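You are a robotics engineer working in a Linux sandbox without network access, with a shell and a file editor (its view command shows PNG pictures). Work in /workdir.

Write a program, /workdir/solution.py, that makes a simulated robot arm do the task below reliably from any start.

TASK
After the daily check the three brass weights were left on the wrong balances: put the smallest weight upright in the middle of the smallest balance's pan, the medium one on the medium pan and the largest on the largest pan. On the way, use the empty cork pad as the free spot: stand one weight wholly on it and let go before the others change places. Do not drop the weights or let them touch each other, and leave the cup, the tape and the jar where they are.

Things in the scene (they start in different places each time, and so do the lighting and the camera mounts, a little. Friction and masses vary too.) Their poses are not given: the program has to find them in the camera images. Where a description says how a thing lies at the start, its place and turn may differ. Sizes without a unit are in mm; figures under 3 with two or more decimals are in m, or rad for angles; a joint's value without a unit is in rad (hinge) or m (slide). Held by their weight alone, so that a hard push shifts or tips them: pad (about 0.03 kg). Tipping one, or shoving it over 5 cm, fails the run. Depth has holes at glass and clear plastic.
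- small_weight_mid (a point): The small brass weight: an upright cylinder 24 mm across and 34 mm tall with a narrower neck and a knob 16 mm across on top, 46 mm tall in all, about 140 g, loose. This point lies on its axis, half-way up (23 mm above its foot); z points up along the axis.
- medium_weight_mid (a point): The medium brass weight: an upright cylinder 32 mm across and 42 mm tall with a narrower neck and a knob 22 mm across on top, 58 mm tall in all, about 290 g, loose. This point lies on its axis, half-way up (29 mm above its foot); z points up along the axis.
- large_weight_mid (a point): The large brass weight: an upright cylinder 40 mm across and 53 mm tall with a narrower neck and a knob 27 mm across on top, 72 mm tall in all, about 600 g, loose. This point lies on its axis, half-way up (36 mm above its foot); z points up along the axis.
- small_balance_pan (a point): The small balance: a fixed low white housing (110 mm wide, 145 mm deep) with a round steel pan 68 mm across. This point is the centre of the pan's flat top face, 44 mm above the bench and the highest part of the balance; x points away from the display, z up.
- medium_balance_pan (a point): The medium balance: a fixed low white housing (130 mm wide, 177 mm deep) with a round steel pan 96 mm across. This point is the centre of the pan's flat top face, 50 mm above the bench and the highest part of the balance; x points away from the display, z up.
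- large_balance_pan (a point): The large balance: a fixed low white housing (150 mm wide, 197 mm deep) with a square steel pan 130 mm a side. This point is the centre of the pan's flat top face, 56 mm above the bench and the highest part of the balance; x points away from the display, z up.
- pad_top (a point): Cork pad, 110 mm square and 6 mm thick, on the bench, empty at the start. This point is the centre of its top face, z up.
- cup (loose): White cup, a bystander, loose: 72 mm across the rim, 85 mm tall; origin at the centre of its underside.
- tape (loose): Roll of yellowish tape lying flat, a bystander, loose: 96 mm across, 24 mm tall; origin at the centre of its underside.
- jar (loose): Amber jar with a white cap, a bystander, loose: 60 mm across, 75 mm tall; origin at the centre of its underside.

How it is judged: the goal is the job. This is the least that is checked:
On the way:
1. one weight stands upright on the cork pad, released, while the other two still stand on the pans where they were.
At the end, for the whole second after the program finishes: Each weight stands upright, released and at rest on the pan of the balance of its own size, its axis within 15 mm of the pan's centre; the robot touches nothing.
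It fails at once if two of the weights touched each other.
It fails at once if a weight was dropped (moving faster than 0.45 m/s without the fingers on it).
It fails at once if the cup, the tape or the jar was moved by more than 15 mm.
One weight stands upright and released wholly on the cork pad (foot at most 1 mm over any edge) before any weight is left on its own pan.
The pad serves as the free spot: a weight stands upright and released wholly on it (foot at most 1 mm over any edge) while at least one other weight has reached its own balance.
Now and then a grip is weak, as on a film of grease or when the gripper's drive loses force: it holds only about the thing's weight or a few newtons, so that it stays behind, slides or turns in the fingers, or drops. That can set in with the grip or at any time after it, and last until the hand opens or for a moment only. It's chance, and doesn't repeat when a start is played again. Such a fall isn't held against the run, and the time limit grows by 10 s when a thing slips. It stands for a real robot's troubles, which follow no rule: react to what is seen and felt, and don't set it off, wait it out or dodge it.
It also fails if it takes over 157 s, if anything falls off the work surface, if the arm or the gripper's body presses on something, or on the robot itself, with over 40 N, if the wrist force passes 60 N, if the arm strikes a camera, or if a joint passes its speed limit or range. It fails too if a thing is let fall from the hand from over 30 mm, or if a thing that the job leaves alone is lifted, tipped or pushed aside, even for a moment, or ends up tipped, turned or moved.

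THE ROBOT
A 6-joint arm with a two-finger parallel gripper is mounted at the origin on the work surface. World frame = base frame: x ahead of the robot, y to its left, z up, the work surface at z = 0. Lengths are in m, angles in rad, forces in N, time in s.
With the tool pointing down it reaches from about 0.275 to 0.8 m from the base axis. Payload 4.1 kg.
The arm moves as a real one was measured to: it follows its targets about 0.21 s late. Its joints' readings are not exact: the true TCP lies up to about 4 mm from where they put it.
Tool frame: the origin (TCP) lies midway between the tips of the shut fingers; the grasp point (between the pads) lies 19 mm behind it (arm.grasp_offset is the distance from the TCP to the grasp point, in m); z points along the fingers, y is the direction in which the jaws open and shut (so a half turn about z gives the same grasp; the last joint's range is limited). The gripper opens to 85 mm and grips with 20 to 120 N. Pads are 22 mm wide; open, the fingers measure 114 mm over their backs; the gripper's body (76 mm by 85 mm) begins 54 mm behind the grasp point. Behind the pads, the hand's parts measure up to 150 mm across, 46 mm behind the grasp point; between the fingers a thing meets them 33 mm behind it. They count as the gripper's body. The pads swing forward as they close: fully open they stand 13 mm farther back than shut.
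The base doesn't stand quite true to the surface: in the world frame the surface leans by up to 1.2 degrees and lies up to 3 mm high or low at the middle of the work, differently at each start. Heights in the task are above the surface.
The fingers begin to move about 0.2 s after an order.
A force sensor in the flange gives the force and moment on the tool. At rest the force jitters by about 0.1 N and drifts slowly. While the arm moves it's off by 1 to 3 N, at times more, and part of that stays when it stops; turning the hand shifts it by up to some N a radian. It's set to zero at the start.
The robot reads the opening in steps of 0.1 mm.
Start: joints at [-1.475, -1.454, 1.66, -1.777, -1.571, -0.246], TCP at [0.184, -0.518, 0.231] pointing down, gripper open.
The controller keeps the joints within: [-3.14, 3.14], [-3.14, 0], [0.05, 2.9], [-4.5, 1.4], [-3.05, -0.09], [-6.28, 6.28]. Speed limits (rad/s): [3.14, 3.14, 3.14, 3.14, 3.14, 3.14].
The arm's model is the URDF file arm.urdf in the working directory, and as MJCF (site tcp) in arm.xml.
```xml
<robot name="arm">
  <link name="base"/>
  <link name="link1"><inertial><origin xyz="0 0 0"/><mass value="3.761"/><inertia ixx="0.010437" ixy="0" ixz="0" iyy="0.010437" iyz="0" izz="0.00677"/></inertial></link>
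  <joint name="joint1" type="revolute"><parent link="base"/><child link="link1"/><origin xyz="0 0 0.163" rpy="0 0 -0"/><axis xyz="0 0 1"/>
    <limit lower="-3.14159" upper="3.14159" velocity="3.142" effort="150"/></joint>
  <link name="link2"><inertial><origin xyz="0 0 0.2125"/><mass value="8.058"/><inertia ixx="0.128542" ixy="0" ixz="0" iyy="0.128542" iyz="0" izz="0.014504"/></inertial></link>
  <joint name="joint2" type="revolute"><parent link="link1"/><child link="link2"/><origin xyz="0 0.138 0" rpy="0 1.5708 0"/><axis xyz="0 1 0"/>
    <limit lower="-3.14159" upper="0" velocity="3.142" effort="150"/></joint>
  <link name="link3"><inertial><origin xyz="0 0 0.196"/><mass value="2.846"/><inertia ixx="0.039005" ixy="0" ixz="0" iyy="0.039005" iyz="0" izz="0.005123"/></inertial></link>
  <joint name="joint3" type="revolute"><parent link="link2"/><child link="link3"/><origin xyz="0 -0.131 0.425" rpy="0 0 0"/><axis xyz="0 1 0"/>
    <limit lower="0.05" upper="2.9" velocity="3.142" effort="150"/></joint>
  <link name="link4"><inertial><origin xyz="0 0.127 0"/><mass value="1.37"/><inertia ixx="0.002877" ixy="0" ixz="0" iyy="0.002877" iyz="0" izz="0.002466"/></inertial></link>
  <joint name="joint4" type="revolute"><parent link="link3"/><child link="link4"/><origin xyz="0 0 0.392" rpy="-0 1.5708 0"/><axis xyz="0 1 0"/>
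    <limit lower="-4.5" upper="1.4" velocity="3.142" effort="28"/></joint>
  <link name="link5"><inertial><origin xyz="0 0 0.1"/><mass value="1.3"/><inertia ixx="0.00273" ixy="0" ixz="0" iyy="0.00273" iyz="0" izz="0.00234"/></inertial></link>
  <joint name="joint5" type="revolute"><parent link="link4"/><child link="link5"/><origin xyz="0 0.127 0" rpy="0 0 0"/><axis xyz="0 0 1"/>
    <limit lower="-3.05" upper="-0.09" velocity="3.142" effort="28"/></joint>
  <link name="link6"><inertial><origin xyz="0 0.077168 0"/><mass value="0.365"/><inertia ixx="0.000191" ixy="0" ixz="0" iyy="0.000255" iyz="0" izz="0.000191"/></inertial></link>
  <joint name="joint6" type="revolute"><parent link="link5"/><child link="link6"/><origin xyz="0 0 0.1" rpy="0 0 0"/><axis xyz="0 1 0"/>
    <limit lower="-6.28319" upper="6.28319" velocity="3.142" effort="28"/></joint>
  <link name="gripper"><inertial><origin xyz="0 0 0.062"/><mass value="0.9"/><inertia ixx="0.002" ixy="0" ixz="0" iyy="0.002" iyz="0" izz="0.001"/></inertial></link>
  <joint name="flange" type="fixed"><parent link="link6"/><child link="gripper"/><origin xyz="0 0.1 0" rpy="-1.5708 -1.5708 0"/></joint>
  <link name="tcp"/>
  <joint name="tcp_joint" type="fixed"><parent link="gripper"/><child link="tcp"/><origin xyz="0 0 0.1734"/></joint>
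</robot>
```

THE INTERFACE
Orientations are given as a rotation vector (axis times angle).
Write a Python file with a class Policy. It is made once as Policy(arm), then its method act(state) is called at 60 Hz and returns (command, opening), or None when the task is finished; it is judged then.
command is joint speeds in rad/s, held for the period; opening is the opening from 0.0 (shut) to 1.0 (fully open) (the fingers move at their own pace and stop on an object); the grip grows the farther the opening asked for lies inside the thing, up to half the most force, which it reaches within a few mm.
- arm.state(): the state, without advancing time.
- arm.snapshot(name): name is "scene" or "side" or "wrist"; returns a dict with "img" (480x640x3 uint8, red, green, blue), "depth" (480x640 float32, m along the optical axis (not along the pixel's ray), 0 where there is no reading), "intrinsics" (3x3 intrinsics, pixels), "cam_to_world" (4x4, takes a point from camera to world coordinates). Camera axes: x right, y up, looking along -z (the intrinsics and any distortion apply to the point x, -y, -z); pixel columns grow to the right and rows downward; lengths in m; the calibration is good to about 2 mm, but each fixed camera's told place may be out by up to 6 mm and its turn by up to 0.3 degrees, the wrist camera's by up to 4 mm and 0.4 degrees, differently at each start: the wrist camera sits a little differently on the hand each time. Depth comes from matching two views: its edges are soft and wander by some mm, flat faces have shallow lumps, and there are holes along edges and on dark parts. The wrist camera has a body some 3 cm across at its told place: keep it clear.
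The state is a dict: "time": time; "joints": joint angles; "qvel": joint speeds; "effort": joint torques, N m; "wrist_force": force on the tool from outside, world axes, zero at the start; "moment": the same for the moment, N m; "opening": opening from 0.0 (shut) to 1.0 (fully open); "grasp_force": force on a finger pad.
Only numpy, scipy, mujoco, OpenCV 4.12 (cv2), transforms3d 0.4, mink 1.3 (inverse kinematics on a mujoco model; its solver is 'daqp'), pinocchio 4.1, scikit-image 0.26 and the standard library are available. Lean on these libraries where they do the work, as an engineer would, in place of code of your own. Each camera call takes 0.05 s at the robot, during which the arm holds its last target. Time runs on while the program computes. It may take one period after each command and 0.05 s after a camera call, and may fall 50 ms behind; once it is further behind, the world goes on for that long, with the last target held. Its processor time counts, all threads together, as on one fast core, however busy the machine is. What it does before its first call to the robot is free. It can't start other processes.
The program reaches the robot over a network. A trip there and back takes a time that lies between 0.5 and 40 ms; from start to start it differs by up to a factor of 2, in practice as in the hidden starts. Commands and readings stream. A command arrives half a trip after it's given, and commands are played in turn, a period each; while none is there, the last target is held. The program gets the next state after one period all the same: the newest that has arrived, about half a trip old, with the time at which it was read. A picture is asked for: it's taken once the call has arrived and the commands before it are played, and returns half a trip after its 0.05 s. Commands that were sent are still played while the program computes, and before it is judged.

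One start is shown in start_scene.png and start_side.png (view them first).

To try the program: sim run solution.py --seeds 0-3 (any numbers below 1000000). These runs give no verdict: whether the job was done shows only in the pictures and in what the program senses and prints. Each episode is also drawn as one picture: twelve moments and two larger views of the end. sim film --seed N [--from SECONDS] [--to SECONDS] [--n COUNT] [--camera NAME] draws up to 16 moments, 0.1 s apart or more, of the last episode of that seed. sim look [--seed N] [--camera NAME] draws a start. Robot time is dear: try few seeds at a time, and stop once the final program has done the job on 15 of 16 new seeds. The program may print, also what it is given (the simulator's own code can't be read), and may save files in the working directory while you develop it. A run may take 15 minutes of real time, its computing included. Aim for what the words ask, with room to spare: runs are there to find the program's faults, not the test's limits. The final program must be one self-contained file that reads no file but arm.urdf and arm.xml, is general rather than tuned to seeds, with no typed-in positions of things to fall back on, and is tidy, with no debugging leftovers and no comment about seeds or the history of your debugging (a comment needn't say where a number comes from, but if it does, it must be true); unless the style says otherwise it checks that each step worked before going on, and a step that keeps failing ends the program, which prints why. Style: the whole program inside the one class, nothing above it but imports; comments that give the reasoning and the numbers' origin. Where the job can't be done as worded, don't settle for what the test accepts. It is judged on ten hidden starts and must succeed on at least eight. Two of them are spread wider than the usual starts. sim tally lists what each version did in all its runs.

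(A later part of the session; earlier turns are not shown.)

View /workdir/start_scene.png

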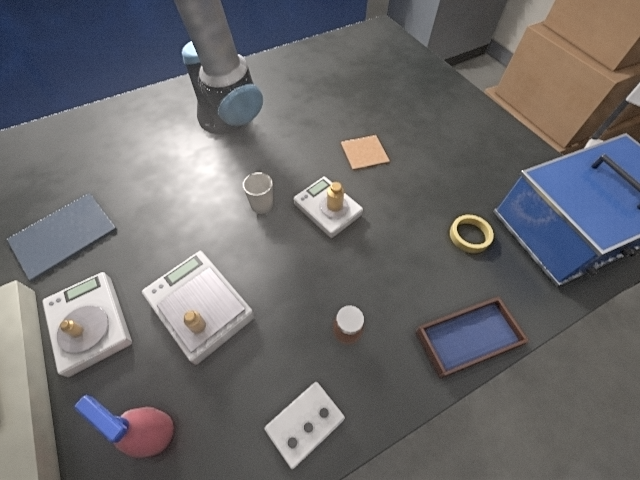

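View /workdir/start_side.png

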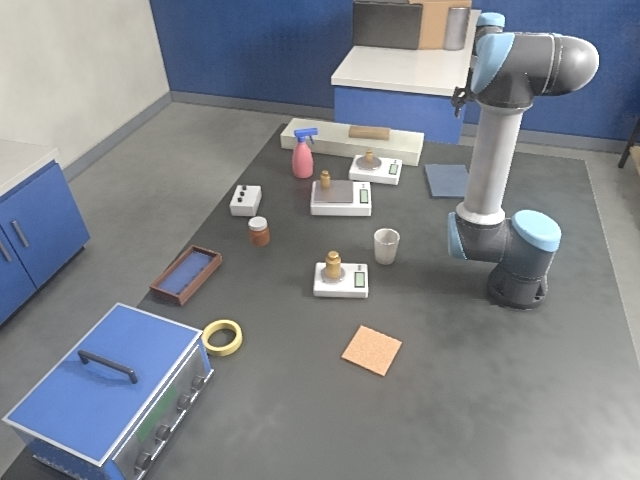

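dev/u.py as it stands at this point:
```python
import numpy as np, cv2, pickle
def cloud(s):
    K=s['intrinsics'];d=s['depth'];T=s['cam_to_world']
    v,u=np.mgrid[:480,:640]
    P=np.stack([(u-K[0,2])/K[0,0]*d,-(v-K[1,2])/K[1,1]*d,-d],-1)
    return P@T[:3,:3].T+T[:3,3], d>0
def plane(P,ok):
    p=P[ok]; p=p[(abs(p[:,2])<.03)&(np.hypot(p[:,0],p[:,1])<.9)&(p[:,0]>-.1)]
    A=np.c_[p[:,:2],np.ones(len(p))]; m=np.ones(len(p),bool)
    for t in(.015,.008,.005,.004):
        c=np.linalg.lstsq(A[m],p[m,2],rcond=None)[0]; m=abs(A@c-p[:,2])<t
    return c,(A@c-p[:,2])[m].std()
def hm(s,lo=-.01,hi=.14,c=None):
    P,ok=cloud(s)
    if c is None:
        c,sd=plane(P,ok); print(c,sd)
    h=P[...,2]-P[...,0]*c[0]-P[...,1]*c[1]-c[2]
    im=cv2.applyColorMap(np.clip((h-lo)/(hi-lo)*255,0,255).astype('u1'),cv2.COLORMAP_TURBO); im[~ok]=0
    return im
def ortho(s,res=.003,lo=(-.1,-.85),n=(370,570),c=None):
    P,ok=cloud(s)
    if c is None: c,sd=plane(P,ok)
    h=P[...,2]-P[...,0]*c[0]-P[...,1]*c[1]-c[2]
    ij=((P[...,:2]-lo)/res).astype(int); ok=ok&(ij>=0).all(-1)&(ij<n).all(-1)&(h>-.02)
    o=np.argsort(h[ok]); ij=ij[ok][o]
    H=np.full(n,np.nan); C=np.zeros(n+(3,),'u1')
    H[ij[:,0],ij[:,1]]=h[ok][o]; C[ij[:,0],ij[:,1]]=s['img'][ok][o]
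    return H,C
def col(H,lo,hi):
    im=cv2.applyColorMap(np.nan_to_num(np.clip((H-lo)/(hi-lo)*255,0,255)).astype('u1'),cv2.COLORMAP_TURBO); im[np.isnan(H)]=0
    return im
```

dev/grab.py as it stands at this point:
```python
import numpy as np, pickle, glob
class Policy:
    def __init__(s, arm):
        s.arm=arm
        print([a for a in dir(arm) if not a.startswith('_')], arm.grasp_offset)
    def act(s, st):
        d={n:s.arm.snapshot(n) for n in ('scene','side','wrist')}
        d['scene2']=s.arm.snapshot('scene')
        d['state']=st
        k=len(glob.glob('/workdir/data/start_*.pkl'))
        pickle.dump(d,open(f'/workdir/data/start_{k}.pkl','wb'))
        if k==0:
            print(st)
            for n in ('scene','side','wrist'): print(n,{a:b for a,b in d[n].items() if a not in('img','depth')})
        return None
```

```bash
cd /workdir; cat > solution.py <<'E'
from types import SimpleNamespace

import cv2
import mujoco
import numpy as np
from scipy import ndimage
from scipy.optimize import least_squares
from scipy.spatial.transform import Rotation
from skimage.graph import route_through_array


class Policy:
    """Sorts three brass weights onto their own balances, by way of the cork pad.

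    The fixed cameras give a rough layout and a height map; the wrist camera
    measures each pan and weight from above and watches the weight in the hand.
    Weights are carried low and around other things, so a failing grip does
    little harm, and are let go only once they are felt or seen to stand.
    Every move is repeated until a look from above confirms it.

    The job is a generator that yields one joint target per period. Positions
    are in the bench frame (the base frame, levelled so that the bench is z = 0).
    A pose is (x, y, z, turn, pitch) of the TCP: turn is the heading of the
    camera's side of the hand, counted from straight away from the base, and
    pitch leans the hand that way about the jaws' axis, which stays level.
    """

    # Sizes from the task, small to large.
    NAMES = ("small", "medium", "large")
    RADIUS = (0.012, 0.016, 0.020)
    BODY = (0.034, 0.042, 0.053)
    KNOB_RADIUS = (0.008, 0.011, 0.0135)
    HEIGHT = (0.046, 0.058, 0.072)
    PAN_WIDTH = (0.068, 0.096, 0.130)
    PAN_HEIGHT = (0.044, 0.050, 0.056)
    PAD_WIDTH, PAD_HEIGHT = 0.110, 0.006
    STROKE = 0.085
    RATE = 60

    # TCP above a standing weight's foot: as deep a grip as keeps the tips 9 mm
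    # off the pan and the knob 8 mm from the palm (52 mm behind the TCP).
    GRIP_HEIGHT = (0.009, 0.014, 0.028)
    LOOK_HEIGHT = 0.19      # 6 cm over the tallest weight on a pan; shows a whole balance
    CLEARANCE = 0.012       # under the hand and its load on the way
    TOLERANCE = 0.006       # a weight is set again if farther than this from a pan's centre
    TRIES = 6

    # Height map: 5 mm cells over all that the arm can reach in front of it.
    CELL = 0.005
    CORNER = np.array([-0.3, -1.0])
    CELLS = (270, 400)

    class Failed(Exception):
        """A step cannot be done; ends the program."""

    class Slipped(Exception):
        """The grip has weakened or the weight has moved in it."""

    def __init__(self, arm):
        self.arm = arm
        self.model = mujoco.MjModel.from_xml_path("arm.xml")
        self.data = mujoco.MjData(self.model)
        self.bench = np.eye(4)          # base frame -> bench frame
        self.eye = None                 # wrist camera -> tool frame
        self.map = np.zeros(self.CELLS)
        self.cells = self.CORNER + (np.stack(np.indices(self.CELLS), -1) + 0.5) * self.CELL
        self.pans = {}                  # size -> centre of the pan's top
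        self.weights = {}               # size -> foot and axis, as last seen
        self.pad = None
        self.held = None                # the weight in the hand, in the tool frame
        self.state = self.target = self.pose = None
        self.opening = 1.0
        self.steps = self.job()

    def act(self, state):
        self.state = state
        if self.target is None:
            self.target = np.array(state["joints"])
        try:
            wanted = next(self.steps)
        except StopIteration:
            return None
        except self.Failed as reason:
            print(f"Giving up: {reason}")
            return None
        speed = np.clip((wanted - self.target) * self.RATE, -2.5, 2.5)     # the limit is 3.14
        self.target = self.target + speed / self.RATE
        return speed, self.opening

    # ------------------------------------------------------------------ the job

    def job(self):
        yield from self.survey()
        on = {k: min(self.pans, key=lambda j: self.apart(self.pans[j], w.foot))
              for k, w in self.weights.items()}
        while wrong := [k for k in on if on[k] != k]:
            ready = [k for k in wrong if k not in on.values()]
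            if ready:
                k = ready[0]
                yield from self.bring(k, self.pans[k], self.TOLERANCE)
                on[k] = k
            else:
                # No pan is free: park the weight for which the pad is the least detour.
                k = min(wrong, key=lambda j: self.apart(self.pans[on[j]], self.pad)
                        + self.apart(self.pad, self.pans[j])
                        - self.apart(self.pans[on[j]], self.pans[j]))
                yield from self.bring(k, self.pad, self.PAD_WIDTH / 2 - self.RADIUS[k] - 0.015)
                on[k] = "pad"
        print("Done: each weight was seen upright in the middle of its own pan.")

    def bring(self, k, goal, tolerance):
        """Moves weight k until it is seen standing on the goal."""
        for tries in range(self.TRIES + 1):
            weight = yield from self.find(k)
            if weight.axis[2] > 0.99 and self.apart(weight.foot, goal) < tolerance:
                return
            if tries == self.TRIES:
                raise self.Failed(f"the {self.NAMES[k]} weight is not in place after {tries} tries")
            try:
                can_stand = yield from self.pick(k, weight)
                place = goal if can_stand else self.free_spot(room=0.09)
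                yield from self.carry(place, can_stand, watch=True)
                yield from self.set_down(place)
            except self.Slipped as sign:
                print(f"The {self.NAMES[k]} weight is not held well ({sign}); taking it anew.")
                yield from self.rescue()
            yield from self.let_go()

    def survey(self):
        """Finds the pans, the weights and the pad, and charts what is around them."""
        told = self.arm.snapshot("wrist")["cam_to_world"]
        self.eye = np.linalg.inv(self.tool(self.target)) @ told
        self.level(self.view("scene").floor)
        tool = self.tool(self.target)
        heading = np.arctan2(tool[1, 0], tool[0, 0]) - np.arctan2(tool[1, 3], tool[0, 3])
        self.pose = np.r_[tool[:3, 3], heading, 0.0]

        scene, side = self.view("scene"), self.view("side")
        spots = []
        for spot in self.brass_spots(scene) + self.brass_spots(side):
            if all(self.apart(spot, other) > 0.08 for other in spots):
                spots.append(spot)
        for view in (side, scene):          # the nearer camera has the last word
            self.chart(view, spots)
        pad = max((self.cork_patch(view) for view in (scene, side)), key=lambda patch: patch.size)
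        if pad.size < self.PAD_WIDTH / 3:
            raise self.Failed("the cork pad is not to be seen")

        floor = []
        for spot in sorted(spots + [pad.centre], key=lambda p: np.arctan2(p[1], p[0])):
            if spot is pad.centre:
                view = yield from self.look(spot)
                patch = self.cork_patch(view)
                if abs(patch.size - self.PAD_WIDTH) > 0.02:
                    raise self.Failed("what looked like the cork pad has the wrong size")
                self.pad = np.r_[patch.centre, self.PAD_HEIGHT]
            elif len(self.pans) < 3:
                view = yield from self.inspect(spot)
            else:
                continue
            self.chart(view, spots)
            floor.append(view.floor[self.apart(view.floor, spot) < 0.15])
        if len(self.pans) < 3 or len(self.weights) < 3:
            raise self.Failed(f"found only {len(self.pans)} balances and {len(self.weights)} weights")
        # Heights as the wrist camera sees them share the arm's own errors, so they serve best.
        self.level(np.vstack(floor))

    def inspect(self, spot):
        """Measures the balance under a brass spot and the weight on it."""
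        view = yield from self.look(spot)
        found = self.balance(view, spot)
        if found and not self.pans:
            # The camera's mount is out by some mm. That error turns with the hand
            # and the weight does not, so two looks a quarter turn apart reveal it.
            first, before = found, self.tool(self.target)[:2, :2]
            view = yield from self.look(spot, turn=np.pi / 2)
            if found := self.balance(view, spot):
                error = np.linalg.solve(before - self.tool(self.target)[:2, :2],
                                        (found.weight.foot - first.weight.foot)[:2])
                self.eye[:2, 3] += error
                view = self.view("wrist")
                found = self.balance(view, spot)
        if found:
            self.pans[found.size] = found.centre
            self.weights[found.weight.size] = found.weight
        return view

    def find(self, k):
        """Looks at weight k from above, wherever it has got to, and returns how it rests."""
        spot, last = self.weights[k].foot, self.weights[k]
        for _ in range(8):
            view = yield from self.look(spot)
            seen = self.stray_brass(view, k)
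            if seen is None:
                # It has rolled out of view: swing the arm aside and ask the fixed cameras.
                aside = Rotation.from_euler("z", -0.7 * np.sign(spot[1])).apply(np.r_[spot[:2], 0])
                views = [(yield from self.look(aside)), self.view("scene"), self.view("side")]
                spot = next((p for v in views if (p := self.stray_brass(v, k)) is not None), spot)
                continue
            spot, weight = seen, self.resting(view, seen, k)
            if weight is None or self.apart(seen, self.over(seen)) + 0.04 < self.apart(seen, self.pose):
                continue
            # One that lies may still be rolling, so it must be seen twice in one place.
            if weight.axis[2] > 0.99 or self.apart(weight.foot, last.foot) < 0.002:
                self.weights[k] = weight
                self.chart(view, [self.middle(w) for w in self.weights.values()])
                return weight
            last = weight
            yield from self.wait(0.4)
        raise self.Failed(f"the {self.NAMES[k]} weight cannot be found at rest")

    # ------------------------------------------------------------------ handling

    def grips(self, k, weight):
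        """Ways to take a weight, best first: (pose, width held, whether it can then be stood up)."""
        width = 2 * self.RADIUS[k]
        if weight.axis[2] > 0.99:
            for turn in np.radians([0, 30, -30, 60, -60, 90, -90]):
                yield np.r_[weight.foot + [0, 0, self.GRIP_HEIGHT[k]], turn, 0], width, True
            return
        # A fallen one is taken with the hand leaning part of the way towards its
        # knob; leaning the rest of the way to the other side then stands it up.
        tilt = np.arccos(weight.axis[2])
        centre = weight.foot + weight.axis * self.BODY[k] / 2
        along = np.arctan2(weight.axis[1], weight.axis[0]) - np.arctan2(centre[1], centre[0])
        sides = sorted([(self.wrap(along), 1), (self.wrap(along + np.pi), -1)], key=lambda s: abs(s[0]))
        for share in (0.5, 0.4, 0.6, 0.3, 0.0):
            for turn, sign in sides:
                pose = np.r_[centre, turn, sign * share * tilt]
                pose[:3] += self.frame(pose)[:3, 2] * (0.004 if k == 0 else 0.006)
                yield pose, width, share > 0 or tilt < 1.0
        # With no room at its sides, it is taken by its ends and first laid in the open.
        for turn in sorted(self.wrap(along + np.array([1, -1]) * np.pi / 2), key=abs):
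            yield np.r_[self.middle(weight) - [0, 0, 0.006], turn, 0], self.HEIGHT[k], False

    def pick(self, k, weight):
        """Takes weight k and lifts it just clear. Returns whether this grip can stand it up."""
        for (pose, width, can_stand), gap in ((g, gap) for g in self.grips(k, weight) for gap in (0.024, 0.012)):
            self.opening = min((width + gap) / self.STROKE, 1.0)
            before = pose.copy()
            before[:3] -= self.frame(pose)[:3, 2] * 0.06
            way = np.linspace(before, pose, 5)
            # The tips may just reach the bench: the last stretch is done by feel.
            if (self.lowest(way, k, margin=0.005) < way[:, 2] + 0.005).all() and self.reachable(pose, k):
                break
        else:
            raise self.Failed(f"there is no room to take the {self.NAMES[k]} weight")
        above = np.r_[before[:2], self.pose[2], before[3:]]
        yield from self.follow([above], 0.2)
        if weight.axis[2] > 0.99:
            yield from self.follow([pose], 0.12)
        else:
            yield from self.follow([before], 0.12)
            yield from self.follow([way[3] + (pose - way[3]) / 3], 0.06)
            if (yield from self.feel(pose)):
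                # The pads swing forward as they close, so they need some room.
                yield from self.follow([self.pose + [0, 0, 0.004, 0, 0]], 0.03)
        yield from self.settle()

        self.opening = 0.0
        for _ in range(self.RATE):
            yield self.target
            if self.state["grasp_force"] > 45:      # a sound grip has 60 N
                break
        yield from self.wait(0.15)
        inverse = np.linalg.inv(self.tool(self.state["joints"]))
        self.held = SimpleNamespace(size=k, foot=self.moved(inverse, weight.foot),
                                    axis=inverse[:3, :3] @ weight.axis)
        if self.state["grasp_force"] < 30 or abs(self.state["opening"] * self.STROKE - width) > 0.006:
            raise self.Slipped("the fingers did not close firmly on it")
        self.measure_held()
        yield from self.follow([self.pose + [0, 0, self.CLEARANCE, 0, 0]], 0.05, watch=True)
        yield from self.settle()
        self.check_grip(look=True)
        return can_stand

    def carry(self, place, upright, watch):
        """Takes the held weight to just above a place, standing or else lying as it is."""
        held = self.held
        pitch = -np.arctan2(held.axis[0], -held.axis[2]) if upright else self.pose[4]
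        turns = np.radians(np.arange(-150, 181, 30))
        if upright:
            # Least turning, and a leaning hand rather leans towards the base than away.
            costs = abs(turns - self.pose[3]) + abs(turns) + 4 * pitch * np.cos(turns)
        else:
            # Laid with its knob towards the base it is easy to reach with a leaning hand.
            costs = [(self.frame(np.r_[place, t, pitch])[:2, :3] @ held.axis) @ place[:2] for t in turns]
        for turn in turns[np.argsort(costs)]:
            pose = self.placing(place, turn, pitch)
            if self.lowest(pose[None], held.size, margin=0.005, load=False)[0] < pose[2] + 0.004 \
                    and self.reachable(pose, held.size):
                break
        else:
            raise self.Failed(f"there is no room to set the {self.NAMES[held.size]} weight down")
        if abs(pitch - self.pose[4]) > 0.2:
            way = np.linspace(self.pose, np.r_[self.pose[:4], pitch], 9)
            way[:, 2] = max(self.pose[2], self.lowest(way, held.size).max() + self.CLEARANCE)
            yield from self.follow(way[:1], 0.1, watch=watch)
            yield from self.follow(way[-1:], 0.1, watch=watch)
        yield from self.travel(pose + [0, 0, self.CLEARANCE, 0, 0], 0.18, watch=watch)

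    def set_down(self, place):
        """Lowers the held weight until it is felt, or failing that seen, to rest on the place."""
        yield from self.settle()
        self.measure_held()
        pose = self.placing(place, *self.pose[3:])
        if self.pose[2] > pose[2] + 0.004:
            yield from self.follow([pose + [0, 0, 0.003, 0, 0]], 0.04)
        if not (yield from self.feel(pose - [0, 0, 0.004, 0, 0])):
            # In a weak grip it just slides back up between the fingers, with little to feel.
            self.measure_held()
            if self.load_points()[:, 2].min() > place[2] + 0.003:
                raise self.Failed("the weight hangs in the air where it should rest")

    def rescue(self):
        """After a slip: puts the weight down on the nearest flat spot, if it is still in the hand."""
        k = self.held.size
        try:
            yield from self.settle()
            self.measure_held()
            points = self.load_points()
            if (points[:, 2] - self.map[self.index(points)]).min() > 0.003:
                place = self.free_spot(room=self.RADIUS[k] + 0.008)
                upright = self.tool(self.target)[2, :3] @ self.held.axis > 0.7
                if self.apart(place, points.mean(0)) > 0.01:
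                    yield from self.carry(place, upright, watch=False)
                yield from self.set_down(place)
        except self.Slipped:
            print(f"The {self.NAMES[k]} weight has left the hand; looking for it.")

    def let_go(self):
        """Opens the hand and draws it straight back."""
        held, tool = self.held, self.tool(self.target)
        self.weights[held.size] = SimpleNamespace(size=held.size, foot=self.moved(tool, held.foot),
                                                  axis=tool[:3, :3] @ held.axis)
        width = max(self.state["opening"] * self.STROKE, 2 * self.RADIUS[held.size])
        self.opening = min((width + 0.02) / self.STROKE, 1.0)
        for _ in range(2 * self.RATE):
            yield self.target
            if self.state["opening"] > self.opening - 0.03:
                break
        else:
            raise self.Failed("the hand does not open")
        self.held = None
        if abs(self.pose[4]) > 0.2:
            yield from self.follow([self.pose - np.r_[tool[:3, 2] * 0.06, 0, 0]], 0.1)
        yield from self.follow([np.r_[self.pose[:2], max(self.pose[2], self.LOOK_HEIGHT), self.pose[3:]]], 0.2)

    def placing(self, place, turn, pitch):
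        """The pose that rests the held weight on a place."""
        pose = np.r_[place, turn, pitch]
        for _ in range(3):      # the heading depends a little on the position
            points = self.moved(self.frame(pose), self.outline(self.held))
            pose[:3] += place - np.r_[points[:, :2].mean(0), points[:, 2].min()]
        return pose

    def load_points(self):
        return self.moved(self.tool(self.state["joints"]), self.outline(self.held))

    def check_grip(self, look):
        """Raises Slipped if the grip is no longer as it was last measured."""
        held = self.held
        if self.state["grasp_force"] < held.force / 2:
            raise self.Slipped("the grip's force fell")
        if abs(self.state["opening"] - held.opening) * self.STROKE > 0.002:
            raise self.Slipped("the fingers moved")
        if look:
            depth = self.arm.snapshot("wrist")["depth"][held.pixels]
            change = abs(depth - held.depth)[depth > 0]
            if len(change) < len(depth) / 2 or np.percentile(change, 70) > 0.0025:
                raise self.Slipped("it moved between the fingers")

    # ------------------------------------------------------------------ seeing

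    def view(self, name, level=True):
        """A picture as points. With level, their z is the height over the bench in that picture."""
        shot = self.arm.snapshot(name)
        depth, lens = shot["depth"], shot["intrinsics"]
        rows, cols = np.indices(depth.shape, dtype=np.float32)
        rays = np.dstack([(cols - lens[0, 2]) / lens[0, 0], (lens[1, 2] - rows) / lens[1, 1], -np.ones_like(rows)])
        local = rays * depth[..., None]
        # Soft depth edges put points in mid-air; they show as steep steps between neighbours.
        square = np.ones((3, 3), np.uint8)
        step = cv2.dilate(depth, square) - cv2.erode(np.where(depth > 0, depth, 9).astype(np.float32), square)
        view = SimpleNamespace(depth=depth, valid=(depth > 0) & (step < 0.03 * depth), wrist=name == "wrist")
        # Hues of 0..180 as measured: cork 13-15, brass 16-19, the tape 22-24, the wooden tray 7-10.
        hue, saturation, value = cv2.split(cv2.cvtColor(shot["img"], cv2.COLOR_RGB2HSV))
        view.warm = (hue >= 11) & (hue <= 21) & (saturation > 45) & (value > 50)
        if view.wrist:
            view.points = self.moved(self.eye, local)
            if not level:
                return view
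            x, y, z = np.moveaxis(view.points, -1, 0)
            view.valid &= ~self.grown((depth > 0) & (z < 0.005) & (abs(x) < 0.06) & (abs(y) < 0.1), 8)
            view.points = self.moved(self.tool(self.state["joints"]), view.points)
        else:
            view.points = self.moved(self.bench @ shot["cam_to_world"], local)
        points = view.points[::4, ::4][view.valid[::4, ::4]]
        plane, view.floor = self.plane(points[self.apart(points, (0.4, 0)) < 0.8])
        view.points[..., 2] -= view.points[..., :2] @ plane[:2] + plane[2]
        if not view.wrist:
            # The robot itself is no obstacle: leave out what lies near its links.
            self.tool(self.state["joints"])
            joints = self.moved(self.bench, np.vstack([self.data.xpos, self.data.site_xpos]))
            high = view.valid & (view.points[..., 2] > 0.14)
            links = np.linspace(joints[:-1], joints[1:], 5).reshape(-1, 3)
            robot = np.zeros_like(high)
            robot[high] = cKDTree(links).query(view.points[high])[0] < 0.14
            view.valid &= ~self.grown(robot, 4)
        return view

    @staticmethod
    def plane(points):
        """Fits z = a x + b y + c to the bench; returns (a, b, c) and the points on it."""
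        terms = np.c_[points[:, :2], np.ones(len(points))]
        plane = np.zeros(3)
        for band in (0.025, 0.012, 0.006, 0.004, 0.003):
            near = abs(terms @ plane - points[:, 2]) < band
            plane = np.linalg.lstsq(terms[near], points[near, 2], rcond=None)[0]
        return plane, points[near]

    def level(self, floor):
        """Shifts the bench frame so that these points lie at z = 0."""
        a, b, c = self.plane(floor)[0]
        change = np.eye(4)
        change[:3, :3] = Rotation.from_rotvec([-b, a, 0]).as_matrix()
        change[2, 3] = -c
        self.bench = change @ self.bench

    def chart(self, view, weights):
        """Enters a view in the height map, less the weights, which move and are kept apart."""
        points = view.points
        brass = np.zeros_like(view.valid)
        warm = view.warm & (points[..., 2] > 0.012)
        brass[warm] = np.any([self.apart(points[warm], spot) < 0.055 for spot in weights], axis=0)
        brass = self.grown(ndimage.binary_fill_holes(self.grown(brass, 3)), 3)
        points = points[view.valid & ~brass & (points[..., 2] > -0.01) & (points[..., 2] < 0.4)]
        seen = np.full(self.CELLS, -1.0)
        np.maximum.at(seen, self.index(points), points[:, 2])
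        # Tall things may be cut off by the picture's edge, so their cells are never lowered.
        self.map = np.where((seen > -1) & (self.map < 0.14), seen, np.maximum(self.map, seen))
        for k, centre in self.pans.items():
            self.map[self.apart(self.cells, centre) < self.PAN_WIDTH[k] / 2] = centre[2]

    def blobs(self, mask, least):
        """The connected parts of a mask with at least so many pixels, largest first."""
        _, labels, stats, _ = cv2.connectedComponentsWithStats(mask.astype(np.uint8))
        areas = stats[:, cv2.CC_STAT_AREA]
        return [labels == i for i in np.argsort(-areas) if i and areas[i] >= least]

    def brass_spots(self, view):
        """Where a fixed camera sees something small and brassy within reach, at a pan's height or over."""
        height = view.points[..., 2]
        mask = view.warm & (view.depth > 0) & (height > 0.06) & (height < 0.135)
        spots = []
        for blob in self.blobs(mask, 15):
            points = view.points[blob]
            spot = np.median(points, axis=0)
            if 0.25 < np.hypot(*spot[:2]) < 0.82 and np.percentile(self.apart(points, spot), 70) < 0.035:
                spots.append(spot)
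        return spots

    def cork_patch(self, view):
        """The widest solid patch of warm colour flat on the bench: its centre and its width."""
        points = view.points[view.warm & view.valid & (abs(view.points[..., 2] - self.PAD_HEIGHT) < 0.009)]
        mask = np.zeros(self.CELLS, bool)
        mask[self.index(points)] = True
        mask = ndimage.binary_opening(ndimage.binary_fill_holes(ndimage.binary_closing(mask)), iterations=3)
        for blob in self.blobs(mask, 50)[:1]:
            own = points[self.grown(blob, 2)[self.index(points)]]
            centre, sides, _ = cv2.minAreaRect(own[:, :2].astype(np.float32))
            return SimpleNamespace(centre=np.array(centre), size=min(sides))
        return SimpleNamespace(centre=None, size=0.0)

    def balance(self, view, spot):
        """Measures the pan near a spot and the weight on it; None if they are not what is there."""
        height, distance = view.points[..., 2], self.apart(view.points, spot)
        brass = view.valid & view.warm & (distance < 0.045) & (height > 0.07)
        near = view.valid & (distance < 0.04) & (height > 0.03) & (height < 0.062)
        if brass.sum() < 100 or near.sum() < 100:
            return None
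        level = np.percentile(height[near], 70)
        size = int(np.argmin(abs(np.array(self.PAN_HEIGHT) - level)))
        # The pan stands about 10 mm proud of its housing, so height alone picks it out.
        pan = view.valid & (abs(height - level) < 0.004) & (distance < 0.16)
        pan = ndimage.binary_opening(ndimage.binary_closing(pan), iterations=2)
        blobs = self.blobs(pan, 500)
        if not blobs:
            return None
        points = view.points[blobs[0] & view.valid][:, :2].astype(np.float32)
        if size == 2:
            centre, width, _ = cv2.minAreaRect(points)
        else:
            centre, radius = cv2.minEnclosingCircle(points)
            width = 2 * radius
        tall = np.percentile(height[brass], 95) - level
        k = int(np.argmin(abs(np.array(self.HEIGHT) - tall)))
        weight = self.resting(view, np.median(view.points[brass], axis=0), k)
        if weight is None or np.max(abs(np.array(width) - self.PAN_WIDTH[size])) > 0.012:
            return None
        return SimpleNamespace(size=size, centre=np.r_[centre, self.PAN_HEIGHT[size]], weight=weight)

    def stray_brass(self, view, k):
        """The middle of the largest brassy thing that is neither in the map nor another weight."""
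        mask = view.valid & view.warm & (view.points[..., 2] < 0.14)
        points = view.points[mask]
        new = points[:, 2] > ndimage.maximum_filter(self.map, 3)[self.index(points)] + 0.008
        new &= np.hypot(points[:, 0], points[:, 1]) < 0.9
        for j, other in self.weights.items():
            if j != k:
                new &= self.apart(points, other.foot) > self.RADIUS[j] + 0.018
        mask[mask] = new
        for blob in self.blobs(self.grown(mask, 1), 150 if view.wrist else 50)[:1]:
            return np.median(view.points[blob & mask], axis=0)
        return None

    def resting(self, view, spot, k):
        """Fits weight k, standing or fallen, to the brass at a spot; None if it does not fit."""
        height, distance = view.points[..., 2], self.apart(view.points, spot)
        brass = view.valid & view.warm
        if (brass & (distance < 0.015)).sum() < 30:
            return None
        top = np.percentile(height[brass & (distance < self.HEIGHT[k] / 2)], 97)
        # Cork and the weight's mirror image in a pan lie at least a diameter below its top.
        brass &= (distance < 0.7 * self.HEIGHT[k]) & (height > top - 1.4 * self.RADIUS[k])
        points = view.points[self.blobs(self.grown(brass, 2), 1)[0] & brass]
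        centre = points.mean(0)
        up = np.array([0.0, 0.0, 1.0])
        fits = [self.fit(points, k, np.r_[centre[:2], top - self.HEIGHT[k]], up, [])]
        if fits[0].error > 0.0009:
            long = np.linalg.svd(points[:, :2] - centre[:2], full_matrices=False)[2][0]
            for axis in (np.r_[long, 0], np.r_[-long, 0], up):
                foot = np.r_[centre[:2], top - self.RADIUS[k]] - axis * self.HEIGHT[k] / 2
                fits.append(self.fit(points, k, foot, axis, null_space(axis[None]).T))
                fits[-1].error *= 1.3       # more freedom always fits a little better
        best = min(fits, key=lambda fit: fit.error)
        return best if best.error < 0.002 else None

    def measure_held(self):
        """Measures how the weight sits in the hand and makes that the mark for check_grip."""
        held = self.held
        k = held.size
        view = self.view("wrist", level=False)
        x, y, z = np.moveaxis(view.points, -1, 0)
        width = self.state["opening"] * self.STROKE
        lowest = max(self.moved(np.eye(4), self.outline(held))[:, 2].max() - 0.006, 0.01)
        brass = view.valid & view.warm & (abs(y) < width / 2 + 0.005) & (abs(x) < 0.06) & (z < lowest)
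        if width < self.KNOB_RADIUS[k] or brass.sum() < 200:
            raise self.Slipped("it is not between the fingers")
        points = view.points[brass]
        # Between flat pads it can only slide, or turn about the jaws' axis.
        foot = held.foot + [0, 0, np.percentile(points[:, 2], 3) - self.outline(held)[:, 2].min()]
        fit = self.fit(points, k, foot, held.axis, [])
        turned = self.fit(points, k, foot, held.axis, [np.cross(held.axis, [0, 1, 0])])
        if turned.error < 0.7 * fit.error:
            fit = turned
        fit.pixels = np.nonzero(ndimage.binary_erosion(ndimage.binary_closing(brass), iterations=2) & brass)
        fit.depth, fit.force, fit.opening = view.depth[fit.pixels], self.state["grasp_force"], self.state["opening"]
        self.held = fit

    def fit(self, points, k, foot, axis, tilts):
        """Fits weight k's shape, two cylinders, to points; its axis may tilt in the given directions."""
        points = points[::len(points) // 400 + 1]
        tilts = np.reshape(tilts, (-1, 3))

        def direction(values):
            tilted = axis + values[3:] @ tilts
            return tilted / np.linalg.norm(tilted)

        def distances(values):
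            offsets = points - values[:3]
            along = offsets @ direction(values)
            out = np.sqrt(np.maximum((offsets ** 2).sum(1) - along ** 2, 0))
            parts = []
            for radius, length in ((self.RADIUS[k], self.BODY[k]), (self.KNOB_RADIUS[k], self.HEIGHT[k])):
                beyond = np.array([out - radius, abs(along - length / 2) - length / 2])
                parts.append(np.hypot(*np.maximum(beyond, 0)) + np.minimum(beyond.max(0), 0))
            return np.minimum(*parts)

        result = least_squares(distances, np.r_[foot, np.zeros(len(tilts))], loss="soft_l1", f_scale=0.001,
                               x_scale=[0.03] * 3 + [1.0] * len(tilts), max_nfev=30)
        return SimpleNamespace(size=k, foot=result.x[:3], axis=direction(result.x), error=abs(result.fun).mean())

    # ------------------------------------------------------------------ planning

    def outline(self, weight):
        """Points round a weight's body at four levels, and round the top of its knob."""
        k = weight.size
        angles = np.arange(12) * np.pi / 6
        ring = np.c_[np.cos(angles), np.sin(angles)] @ null_space(weight.axis[None]).T
        rings = [(self.RADIUS[k], h) for h in np.linspace(0, self.BODY[k], 4)] + [(self.KNOB_RADIUS[k], self.HEIGHT[k])]
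        return np.vstack([weight.foot + ring * radius + weight.axis * h for radius, h in rings])

    def middle(self, weight):
        return weight.foot + weight.axis * self.HEIGHT[weight.size] / 2

    def hand_points(self):
        """The hand's outline in the tool frame, from the task's measures, about every 15 mm."""
        def slab(x, y, z):
            return np.stack(np.meshgrid(*[np.linspace(a, b, int(np.ceil((b - a) / 0.015)) + 1)
                                          for a, b in (x, y, (z, z))]), -1).reshape(-1, 3)

        half = max(self.opening, self.state["opening"] if self.held else 0) * self.STROKE / 2
        finger = np.vstack([slab((-0.011, 0.011), (half, half + 0.008), 0.0),
                            slab((-0.011, 0.011), (half, half + 0.015), -0.02),
                            slab((-0.014, 0.014), (half, half + 0.028), -0.04),
                            slab((-0.02, 0.02), (0.0, 0.075), -0.058)])
        camera = slab((-0.02, 0.02), (-0.02, 0.02), 0.02) + self.eye[:3, 3]
        return np.vstack([finger, finger * [1, -1, 1], slab((-0.04, 0.04), (-0.043, 0.043), -0.073),
                          camera, camera - [0, 0, 0.04]])

    def obstacles(self, skip, margin):
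        """The height map with the weights (but one) put in, and everything widened by a margin."""
        heights = self.map.copy()
        for k, weight in self.weights.items():
            if k != skip:
                under = self.apart(self.cells, self.middle(weight)) < self.RADIUS[k] + 0.005
                heights[under] = np.maximum(heights[under], self.outline(weight)[:, 2].max())
        return cv2.dilate(heights, self.disc(round(margin / self.CELL)))

    def lowest(self, poses, skip, margin=0.015, load=True):
        """For each pose, the TCP height at which the hand or its load would meet something."""
        points = self.hand_points()
        if load and self.held:
            points = np.vstack([points, self.outline(self.held)])
        offsets = points @ self.rotations(poses).transpose(0, 2, 1)
        under = self.obstacles(skip, margin)[self.index(offsets[..., :2] + poses[:, None, :2])]
        return (under - offsets[..., 2]).max(1)

    def reachable(self, pose, skip):
        """Whether the arm can take a pose, within its ranges and with its wrist clear of everything."""
        joints = self.target
        for step in np.linspace(self.pose, pose, 12)[1:]:
            joints = self.solve(step, joints)
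        if np.linalg.norm(self.tool(joints)[:3, 3] - pose[:3]) > 0.001:
            return False
        # Away from the stretched and the folded elbow, and from the wrist's singular poses.
        if not (0.3 < joints[2] < 2.7 and -4.3 < joints[3] < 1.2 and -2.8 < joints[4] < -0.35):
            return False
        wrist = self.moved(self.bench, self.data.xpos[4:])
        return (wrist[:, 2] - 0.06 > self.obstacles(skip, 0.06)[self.index(wrist)]).all()

    def free_spot(self, room):
        """The flat, reachable spot nearest the held weight, with room around it and none too near another."""
        k, here = self.held.size, self.load_points().mean(0)
        heights = ndimage.median_filter(self.obstacles(k, 0), 3)
        disc = self.disc(round(room / self.CELL))
        reach = np.linalg.norm(self.cells, axis=-1)
        good = (cv2.dilate(heights, disc) - cv2.erode(heights, disc) < 0.005 + room / 30) & (reach > 0.33) & (reach < 0.75)
        good &= heights < 0.06
        for j, other in self.weights.items():
            if j != k:
                good &= self.apart(self.cells, other.foot) > 0.12
        places = np.c_[self.cells[good], heights[good]]
        places = places[np.argsort(self.apart(places, here))[:1500]]
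        poses = np.tile(self.pose, (len(places), 1))
        poses[:, :3] += places - np.r_[here[:2], self.load_points()[:, 2].min()]
        clear = self.lowest(poses, k, margin=0.01, load=False) < poses[:, 2]
        if not clear.any():
            raise self.Failed(f"there is no free spot for the {self.NAMES[k]} weight")
        return places[clear][0]

    def route(self, goal, floor):
        """A smooth line from here to the goal that stays where the hand can keep low."""
        skip = self.held.size if self.held else None
        cells = self.cells[::3, ::3]
        reach = np.linalg.norm(cells, axis=-1)
        inside = (reach > 0.28) & (reach < 0.81)
        poses = np.tile((self.pose + goal) / 2, (inside.sum(), 1))
        poses[:, :2] = cells[inside]
        cost = np.full(reach.shape, 1000.0)
        cost[inside] = 1 + 30 * np.maximum(self.lowest(poses, skip) - floor, 0)
        cost += 5 * ((reach < 0.33) | (reach > 0.76))
        if self.held:
            # Should the weight fall, it is to fall on open bench, far from the other two.
            things = (self.obstacles(skip, 0) > 0.015).astype(float)
            cost += 6 * ndimage.gaussian_filter(things, 0.03 / self.CELL)[::3, ::3]
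            for k, other in self.weights.items():
                if k != skip:
                    cost += 20 * np.exp(-(self.apart(cells, other.foot) / 0.09) ** 2)
        ends = [np.array(self.index(p)) // 3 for p in (self.pose, goal)]
        line = cells[tuple(np.transpose(route_through_array(cost, *ends)[0]))]
        line = np.vstack([self.pose[:2], line[1:-1], goal[:2]])
        # Mirrored about its ends, the line keeps them when it is smoothed.
        padded = np.pad(line, ((12, 12), (0, 0)), mode="reflect", reflect_type="odd")
        line = ndimage.gaussian_filter1d(padded, 2.0, axis=0)[12:-12]
        steps = np.linspace(0, len(line) - 1, max(3 * len(line), 12))
        return np.column_stack([np.interp(steps, np.arange(len(line)), column) for column in line.T])

    # ------------------------------------------------------------------ moving

    def over(self, spot):
        """The nearest point to a spot that the raised hand reaches with ease."""
        reach = np.hypot(*spot[:2])
        return spot[:2] * np.clip(reach, 0.33, 0.75) / reach

    def look(self, spot, turn=0.0):
        """Takes the open hand over a spot and returns the wrist camera's view."""
        self.opening = 1.0
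        goal = np.r_[self.over(spot), self.LOOK_HEIGHT, turn, 0.0]
        goal[2] = max(goal[2], self.lowest(goal[None], None)[0] + self.CLEARANCE)
        yield from self.travel(goal, 0.4, floor=self.LOOK_HEIGHT)
        yield from self.settle()
        return self.view("wrist")

    def travel(self, goal, speed, floor=0.0, watch=False):
        """Goes to a pose along a route, as low as is clear but not below the floor."""
        near = self.apart(goal, self.pose) < 0.05
        line = np.linspace(self.pose[:2], goal[:2], 12) if near else self.route(goal, floor)
        way = np.linspace(self.pose, goal, len(line))
        way[:, :2] = line
        needed = np.maximum(self.lowest(way, self.held.size if self.held else None) + self.CLEARANCE, floor)
        needed[[0, -1]] = np.maximum(needed[[0, -1]], way[[0, -1], 2])
        # Climbs start early, at 45 degrees, and are rounded off upwards.
        along = np.r_[0, np.cumsum(self.apart(line[1:], line[:-1]))]
        needed = (needed - abs(along[:, None] - along)).max(1)
        way[:, 2] = ndimage.uniform_filter1d(ndimage.maximum_filter1d(needed, 5, mode="nearest"), 5, mode="nearest")
        if way[0, 2] > self.pose[2] + 0.005:
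            yield from self.follow(way[:1], speed, watch=watch)
        if way[-1, 2] > goal[2] + 0.005:
            yield from self.follow(way[1:], speed, watch=watch)
            yield from self.follow([goal], speed / 2, watch=watch)
        else:
            yield from self.follow(np.vstack([way[1:-1], goal]), speed, watch=watch)

    def follow(self, poses, speed, watch=False):
        """Moves through poses, starting and stopping gently. With watch, it stops on a slip."""
        way = np.vstack([self.pose, poses])
        steps = np.diff(way, axis=0)
        times = np.max([np.linalg.norm(steps[:, :3], axis=1) / speed,
                        abs(steps[:, 3]) / (0.9 if self.held else 1.5), abs(steps[:, 4]) / 0.8], axis=0)
        times = np.r_[0, np.cumsum(times + 1e-9)]
        if times[-1] < 0.002:
            return
        ramp = np.hanning(int(self.RATE * (0.25 + 0.8 * speed)))
        pace = np.convolve(np.ones(int(np.ceil(times[-1] * self.RATE))), ramp)
        force = np.array(self.state["wrist_force"])
        for tick, time in enumerate(np.cumsum(pace) / pace.sum() * times[-1]):
            self.pose = np.array([np.interp(time, times, column) for column in way.T])
            yield self.solve(self.pose, self.target)
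            if watch:
                self.check_grip(look=tick % 20 == 19)
            # Carrying and turning shift the reading by up to about 15 N; the limit is 60.
            if np.linalg.norm(self.state["wrist_force"] - force) > 35:
                raise self.Failed("the hand ran into something")

    def feel(self, goal):
        """Creeps towards a pose until the bench pushes back; returns whether it did."""
        yield from self.settle()
        readings = []
        for _ in range(6):
            yield self.target
            readings.append(self.state["wrist_force"][2])
        rest = np.mean(readings)
        # At 5 mm/s the arm's lag adds 1 mm after the touch, about 12 N at the stiffness measured.
        count = int(np.linalg.norm((goal - self.pose)[:3]) / 0.005 * self.RATE) + 2
        for pose in np.vstack([np.linspace(self.pose, goal, count), [goal] * 15]):
            self.pose = pose
            yield self.solve(pose, self.target)
            readings.append(self.state["wrist_force"][2])
            if np.mean(readings[-3:]) > rest + 2.0:
                return True
        return False

    def settle(self):
        """Waits for the arm, which runs 0.21 s behind its target, to come to rest."""
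        yield from self.wait(0.2)
        for _ in range(self.RATE):
            if abs(self.state["qvel"]).max() < 0.008:
                return
            yield self.target

    def wait(self, seconds):
        for _ in range(round(seconds * self.RATE)):
            yield self.target

    # ------------------------------------------------------------------ geometry

    def tool(self, joints):
        """The tool frame for these joint angles (and the model is left in that posture)."""
        self.data.qpos[:] = joints
        mujoco.mj_kinematics(self.model, self.data)
        frame = np.eye(4)
        frame[:3, :3], frame[:3, 3] = self.data.site_xmat[0].reshape(3, 3), self.data.site_xpos[0]
        return self.bench @ frame

    def solve(self, pose, joints):
        """Joint angles for a pose, by damped Newton steps from nearby ones."""
        goal, jacobian = self.frame(pose), np.zeros((6, 6))
        for _ in range(12):
            tool = self.tool(joints)
            error = np.array([goal[:3, 3] - tool[:3, 3],
                              Rotation.from_matrix(goal[:3, :3] @ tool[:3, :3].T).as_rotvec()])
            if abs(error).max() < 1e-5:
                break
            mujoco.mj_comPos(self.model, self.data)
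            mujoco.mj_jacSite(self.model, self.data, jacobian[:3], jacobian[3:], 0)
            change = np.linalg.solve(jacobian.T @ jacobian + 1e-5 * np.eye(6),
                                     jacobian.T @ (error @ self.bench[:3, :3]).ravel())
            joints = joints + np.clip(change, -0.3, 0.3)
        return joints

    @staticmethod
    def rotations(poses):
        headings = np.arctan2(poses[:, 1], poses[:, 0]) + poses[:, 3]
        return Rotation.from_euler("ZYX", np.c_[headings, poses[:, 4], np.full(len(poses), np.pi)]).as_matrix()

    def frame(self, pose):
        frame = np.eye(4)
        frame[:3, :3], frame[:3, 3] = self.rotations(pose[None])[0], pose[:3]
        return frame

    def index(self, points):
        """The map cells under points; what is off the map goes to its border."""
        cells = ((points[..., :2] - self.CORNER) / self.CELL).astype(int)
        return np.clip(cells[..., 0], 0, self.CELLS[0] - 1), np.clip(cells[..., 1], 0, self.CELLS[1] - 1)

    @staticmethod
    def moved(frame, points):
        return points @ frame[:3, :3].T + frame[:3, 3]

    @staticmethod
    def apart(a, b):
        """Distance as seen from above."""
        offset = np.asarray(a)[..., :2] - np.asarray(b)[..., :2]
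        return np.hypot(offset[..., 0], offset[..., 1])

    @staticmethod
    def wrap(angle):
        return (angle + np.pi) % (2 * np.pi) - np.pi

    @staticmethod
    def disc(radius):
        return cv2.getStructuringElement(cv2.MORPH_ELLIPSE, (2 * radius + 1, 2 * radius + 1))

    def grown(self, mask, radius):
        return cv2.dilate(mask.astype(np.uint8), self.disc(radius)) > 0
E
sed -i 's/^from scipy.optimize import least_squares/from scipy.linalg import null_space\nfrom scipy.optimize import least_squares\nfrom scipy.spatial import cKDTree/' solution.py
cat > dev/off.py <<'E'
import sys,pickle,time,glob;sys.path[:0]=['.','dev']
import numpy as np, cv2
from solution import Policy
np.set_printoptions(precision=4,suppress=True,linewidth=200)
class Arm:
    def snapshot(s,n): return s.d[n]
q0=np.array([-1.4751,-1.4535,1.66,-1.7773,-1.5708,-0.2461])
if __name__=='__main__':
  for f in sorted(glob.glob('data/start_*')):
    a=Arm();a.d=pickle.load(open(f,'rb'));p=Policy(a);t=time.time();p.act(a.d['state']);print(f,time.time()-t)
    for n in('scene','side'):
        v=p.view(n);print(n,np.array(p.brass_spots(v)).tolist().__len__(),[s.round(3) for s in p.brass_spots(v)],p.cork_patch(v))
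    print(p.plane(p.view('scene').floor)[0])
  from u import col
  cv2.imwrite('m.png',cv2.resize(col(p.map,0,.25),None,fx=3,fy=3,interpolation=0))
  for f in ('92229','92862'):
    log,sn=pickle.load(open(f'data/ex_{f}.pkl','rb'))
    a=Arm();p=Policy(a);p.state={'joints':q0};a.d={'scene':sn[0]};p.level(p.view('scene').floor)
    for s in sn[1:]:
        T=np.eye(4);T[:3,3],T[:3,:3]=s['tcp'];p.eye=np.linalg.inv(T)@s['cam_to_world'];a.d['wrist']=s
        p.tool=lambda j,T=T:p.bench@T
        if s['tag'] in('hi','lo','lo180','after'):
            t=time.time();v=p.view('wrist');t1=time.time();b=p.balance(v,p.tool(0)[:3,3]);print(s['tag'],b,round(t1-t,3),round(time.time()-t1,3))
        if s['tag'] in('grip','lift','away'):
            from types import SimpleNamespace as S
            k=b.weight.size
            p.state.update(opening=2*p.RADIUS[k]/.085,grasp_force=60)
            if s['tag']=='grip': p.held=S(size=k,foot=np.array([0,0,p.HEIGHT[k]-.038]),axis=np.array([0,0,-1.]))
            else:
                d=s['depth'][p.held.pixels];print('change',np.percentile(abs(d-p.held.depth)[d>0],[50,70,90]))
            t=time.time();p.measure_held();print(s['tag'],p.held.foot,p.held.axis,p.held.error,len(p.held.depth),time.time()-t)
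E
python3 dev/off.py
```

View /workdir/m.png

```text
data/start_0.pkl 0.23794293403625488
scene 3 [array([ 0.575, -0.371,  0.097]), array([ 0.463, -0.056,  0.089]), array([0.679, 0.167, 0.082])] namespace(centre=array([0.3842, 0.463 ]), size=0.12552347779273987)
side 3 [array([ 0.449, -0.046,  0.075]), array([ 0.558, -0.368,  0.08 ]), array([0.667, 0.177, 0.073])] namespace(centre=array([0.3854, 0.458 ]), size=0.1196470782160759)
[-0. -0.  0.]
data/start_1.pkl 0.19990134239196777
scene 3 [array([ 0.569, -0.217,  0.096]), array([0.497, 0.362, 0.087]), array([0.529, 0.058, 0.077])] namespace(centre=array([ 0.3993, -0.2977]), size=0.11687076091766357)
side 3 [array([0.486, 0.376, 0.083]), array([ 0.554, -0.205,  0.083]), array([0.519, 0.062, 0.072])] namespace(centre=array([ 0.3953, -0.3013]), size=0.12358413636684418)
[-0. -0.  0.]
data/start_2.pkl 0.18120574951171875
scene 3 [array([ 0.538, -0.13 ,  0.096]), array([0.61 , 0.266, 0.089]), array([ 0.438, -0.359,  0.08 ])] namespace(centre=array([0.5173, 0.0414]), size=0.11807331442832947)
side 3 [array([0.597, 0.282, 0.08 ]), array([ 0.524, -0.12 ,  0.083]), array([ 0.435, -0.361,  0.066])] namespace(centre=array([0.5221, 0.0378]), size=0.12487383931875229)
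[-0.  0. -0.]
data/start_3.pkl 0.1906604766845703
scene 3 [array([ 0.47 , -0.431,  0.093]), array([0.376, 0.436, 0.086]), array([ 0.659, -0.252,  0.081])] namespace(centre=array([0.5261, 0.2229]), size=0.11869464814662933)
side 3 [array([0.364, 0.458, 0.085]), array([ 0.458, -0.426,  0.074]), array([ 0.658, -0.25 ,  0.067])] namespace(centre=array([0.5308, 0.2197]), size=0.12217268347740173)
[ 0. -0. -0.]
data/start_4.pkl 0.19736170768737793
scene 3 [array([ 0.459, -0.297,  0.095]), array([0.45 , 0.443, 0.086]), array([0.566, 0.091, 0.08 ])] namespace(centre=array([ 0.6948, -0.0397]), size=0.11982724070549011)
side 3 [array([0.449, 0.451, 0.091]), array([ 0.452, -0.291,  0.082]), array([0.567, 0.092, 0.07 ])] namespace(centre=array([ 0.7051, -0.0486]), size=0.13059577345848083)
[-0.  0. -0.]
hi namespace(size=1, centre=array([ 0.426 , -0.3418,  0.05  ]), weight=namespace(size=0, foot=array([ 0.4309, -0.3576,  0.05  ]), axis=array([0., 0., 1.]), error=np.float64(0.0006784509235528758))) 0.014 0.027
lo namespace(size=1, centre=array([ 0.4258, -0.3422,  0.05  ]), weight=namespace(size=0, foot=array([ 0.4297, -0.3585,  0.05  ]), axis=array([0., 0., 1.]), error=np.float64(0.0005252780680381004))) 0.015 0.033
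hi None 0.015 0.029
lo namespace(size=0, centre=array([ 0.4481, -0.1041,  0.044 ]), weight=namespace(size=2, foot=array([ 0.5241, -0.1275,  0.0444]), axis=array([0., 0., 1.]), error=np.float64(0.0006431667051566881))) 0.017 0.026
hi namespace(size=2, centre=array([0.5766, 0.2584, 0.056 ]), weight=namespace(size=1, foot=array([0.6005, 0.2735, 0.0561]), axis=array([0., 0., 1.]), error=np.float64(0.0006235045107955586))) 0.015 0.025
lo namespace(size=2, centre=array([0.5767, 0.2586, 0.056 ]), weight=namespace(size=1, foot=array([0.6008, 0.2725, 0.0561]), axis=array([0., 0., 1.]), error=np.float64(0.0005973598467452383))) 0.015 0.027
lo180 namespace(size=2, centre=array([0.5824, 0.2606, 0.056 ]), weight=namespace(size=1, foot=array([0.6062, 0.2762, 0.0562]), axis=array([0., 0., 1.]), error=np.float64(0.0005896755354801977))) 0.015 0.028
grip [-0.0031  0.0006  0.02  ] [ 0.  0. -1.] 0.0006163374245801952 3167 0.022964954376220703
change [0.0007 0.001  0.0016]
lift [-0.003   0.001   0.0202] [ 0.  0. -1.] 0.0006567142468578873 3753 0.020028114318847656
change [0.0006 0.001  0.0015]
away [-0.0031  0.0003  0.0201] [ 0.  0. -1.] 0.0006558956439979066 4106 0.018723011016845703
after namespace(size=2, centre=array([0.5767, 0.2588, 0.056 ]), weight=namespace(size=1, foot=array([0.6012, 0.272 , 0.056 ]), axis=array([0., 0., 1.]), error=np.float64(0.0005651006130968837))) 0.015 0.027
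hi namespace(size=2, centre=array([ 0.4795, -0.4384,  0.056 ]), weight=namespace(size=1, foot=array([ 0.4606, -0.4335,  0.0561]), axis=array([0., 0., 1.]), error=np.float64(0.0006317818701934225))) 0.015 0.028
lo namespace(size=2, centre=array([ 0.4791, -0.4384,  0.056 ]), weight=namespace(size=1, foot=array([ 0.4604, -0.4332,  0.0563]), axis=array([0., 0., 1.]), error=np.float64(0.0005755028032899498))) 0.016 0.034
hi namespace(size=1, centre=array([ 0.6619, -0.2382,  0.05  ]), weight=namespace(size=0, foot=array([ 0.6526, -0.2537,  0.05  ]), axis=array([0., 0., 1.]), error=np.float64(0.0006786095498733428))) 0.017 0.031
lo namespace(size=1, centre=array([ 0.6619, -0.2383,  0.05  ]), weight=namespace(size=0, foot=array([ 0.6525, -0.2529,  0.0502]), axis=array([0., 0., 1.]), error=np.float64(0.0005468554322717868))) 0.018 0.035
hi namespace(size=0, centre=array([0.3731, 0.4404, 0.044 ]), weight=namespace(size=2, foot=array([0.3692, 0.4455, 0.0444]), axis=array([0., 0., 1.]), error=np.float64(0.0006248117280164776))) 0.016 0.027
lo namespace(size=0, centre=array([0.3734, 0.4402, 0.044 ]), weight=namespace(size=2, foot=array([0.3686, 0.4464, 0.0444]), axis=array([0., 0., 1.]), error=np.float64(0.0005703019417615503))) 0.017 0.027
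lo180 namespace(size=0, centre=array([0.3678, 0.4354, 0.044 ]), weight=namespace(size=2, foot=array([0.3645, 0.4449, 0.0445]), axis=array([0., 0., 1.]), error=np.float64(0.0006066920127114355))) 0.016 0.029
grip [0.0022 0.0002 0.0345] [ 0.  0. -1.] 0.0005717153308485326 5892 0.0200655460357666
change [0.0007 0.001  0.0016]
lift [0.0022 0.0003 0.0347] [ 0.  0. -1.] 0.0006837350293356844 5877 0.021340131759643555
change [0.0006 0.001  0.0015]
away [0.002  0.0004 0.0345] [ 0.  0. -1.] 0.0006082586383548324 5735 0.020418405532836914
after namespace(size=0, centre=array([0.3727, 0.4398, 0.044 ]), weight=namespace(size=2, foot=array([0.3699, 0.4453, 0.0443]), axis=array([0., 0., 1.]), error=np.float64(0.0006206133998170968))) 0.016 0.027
```

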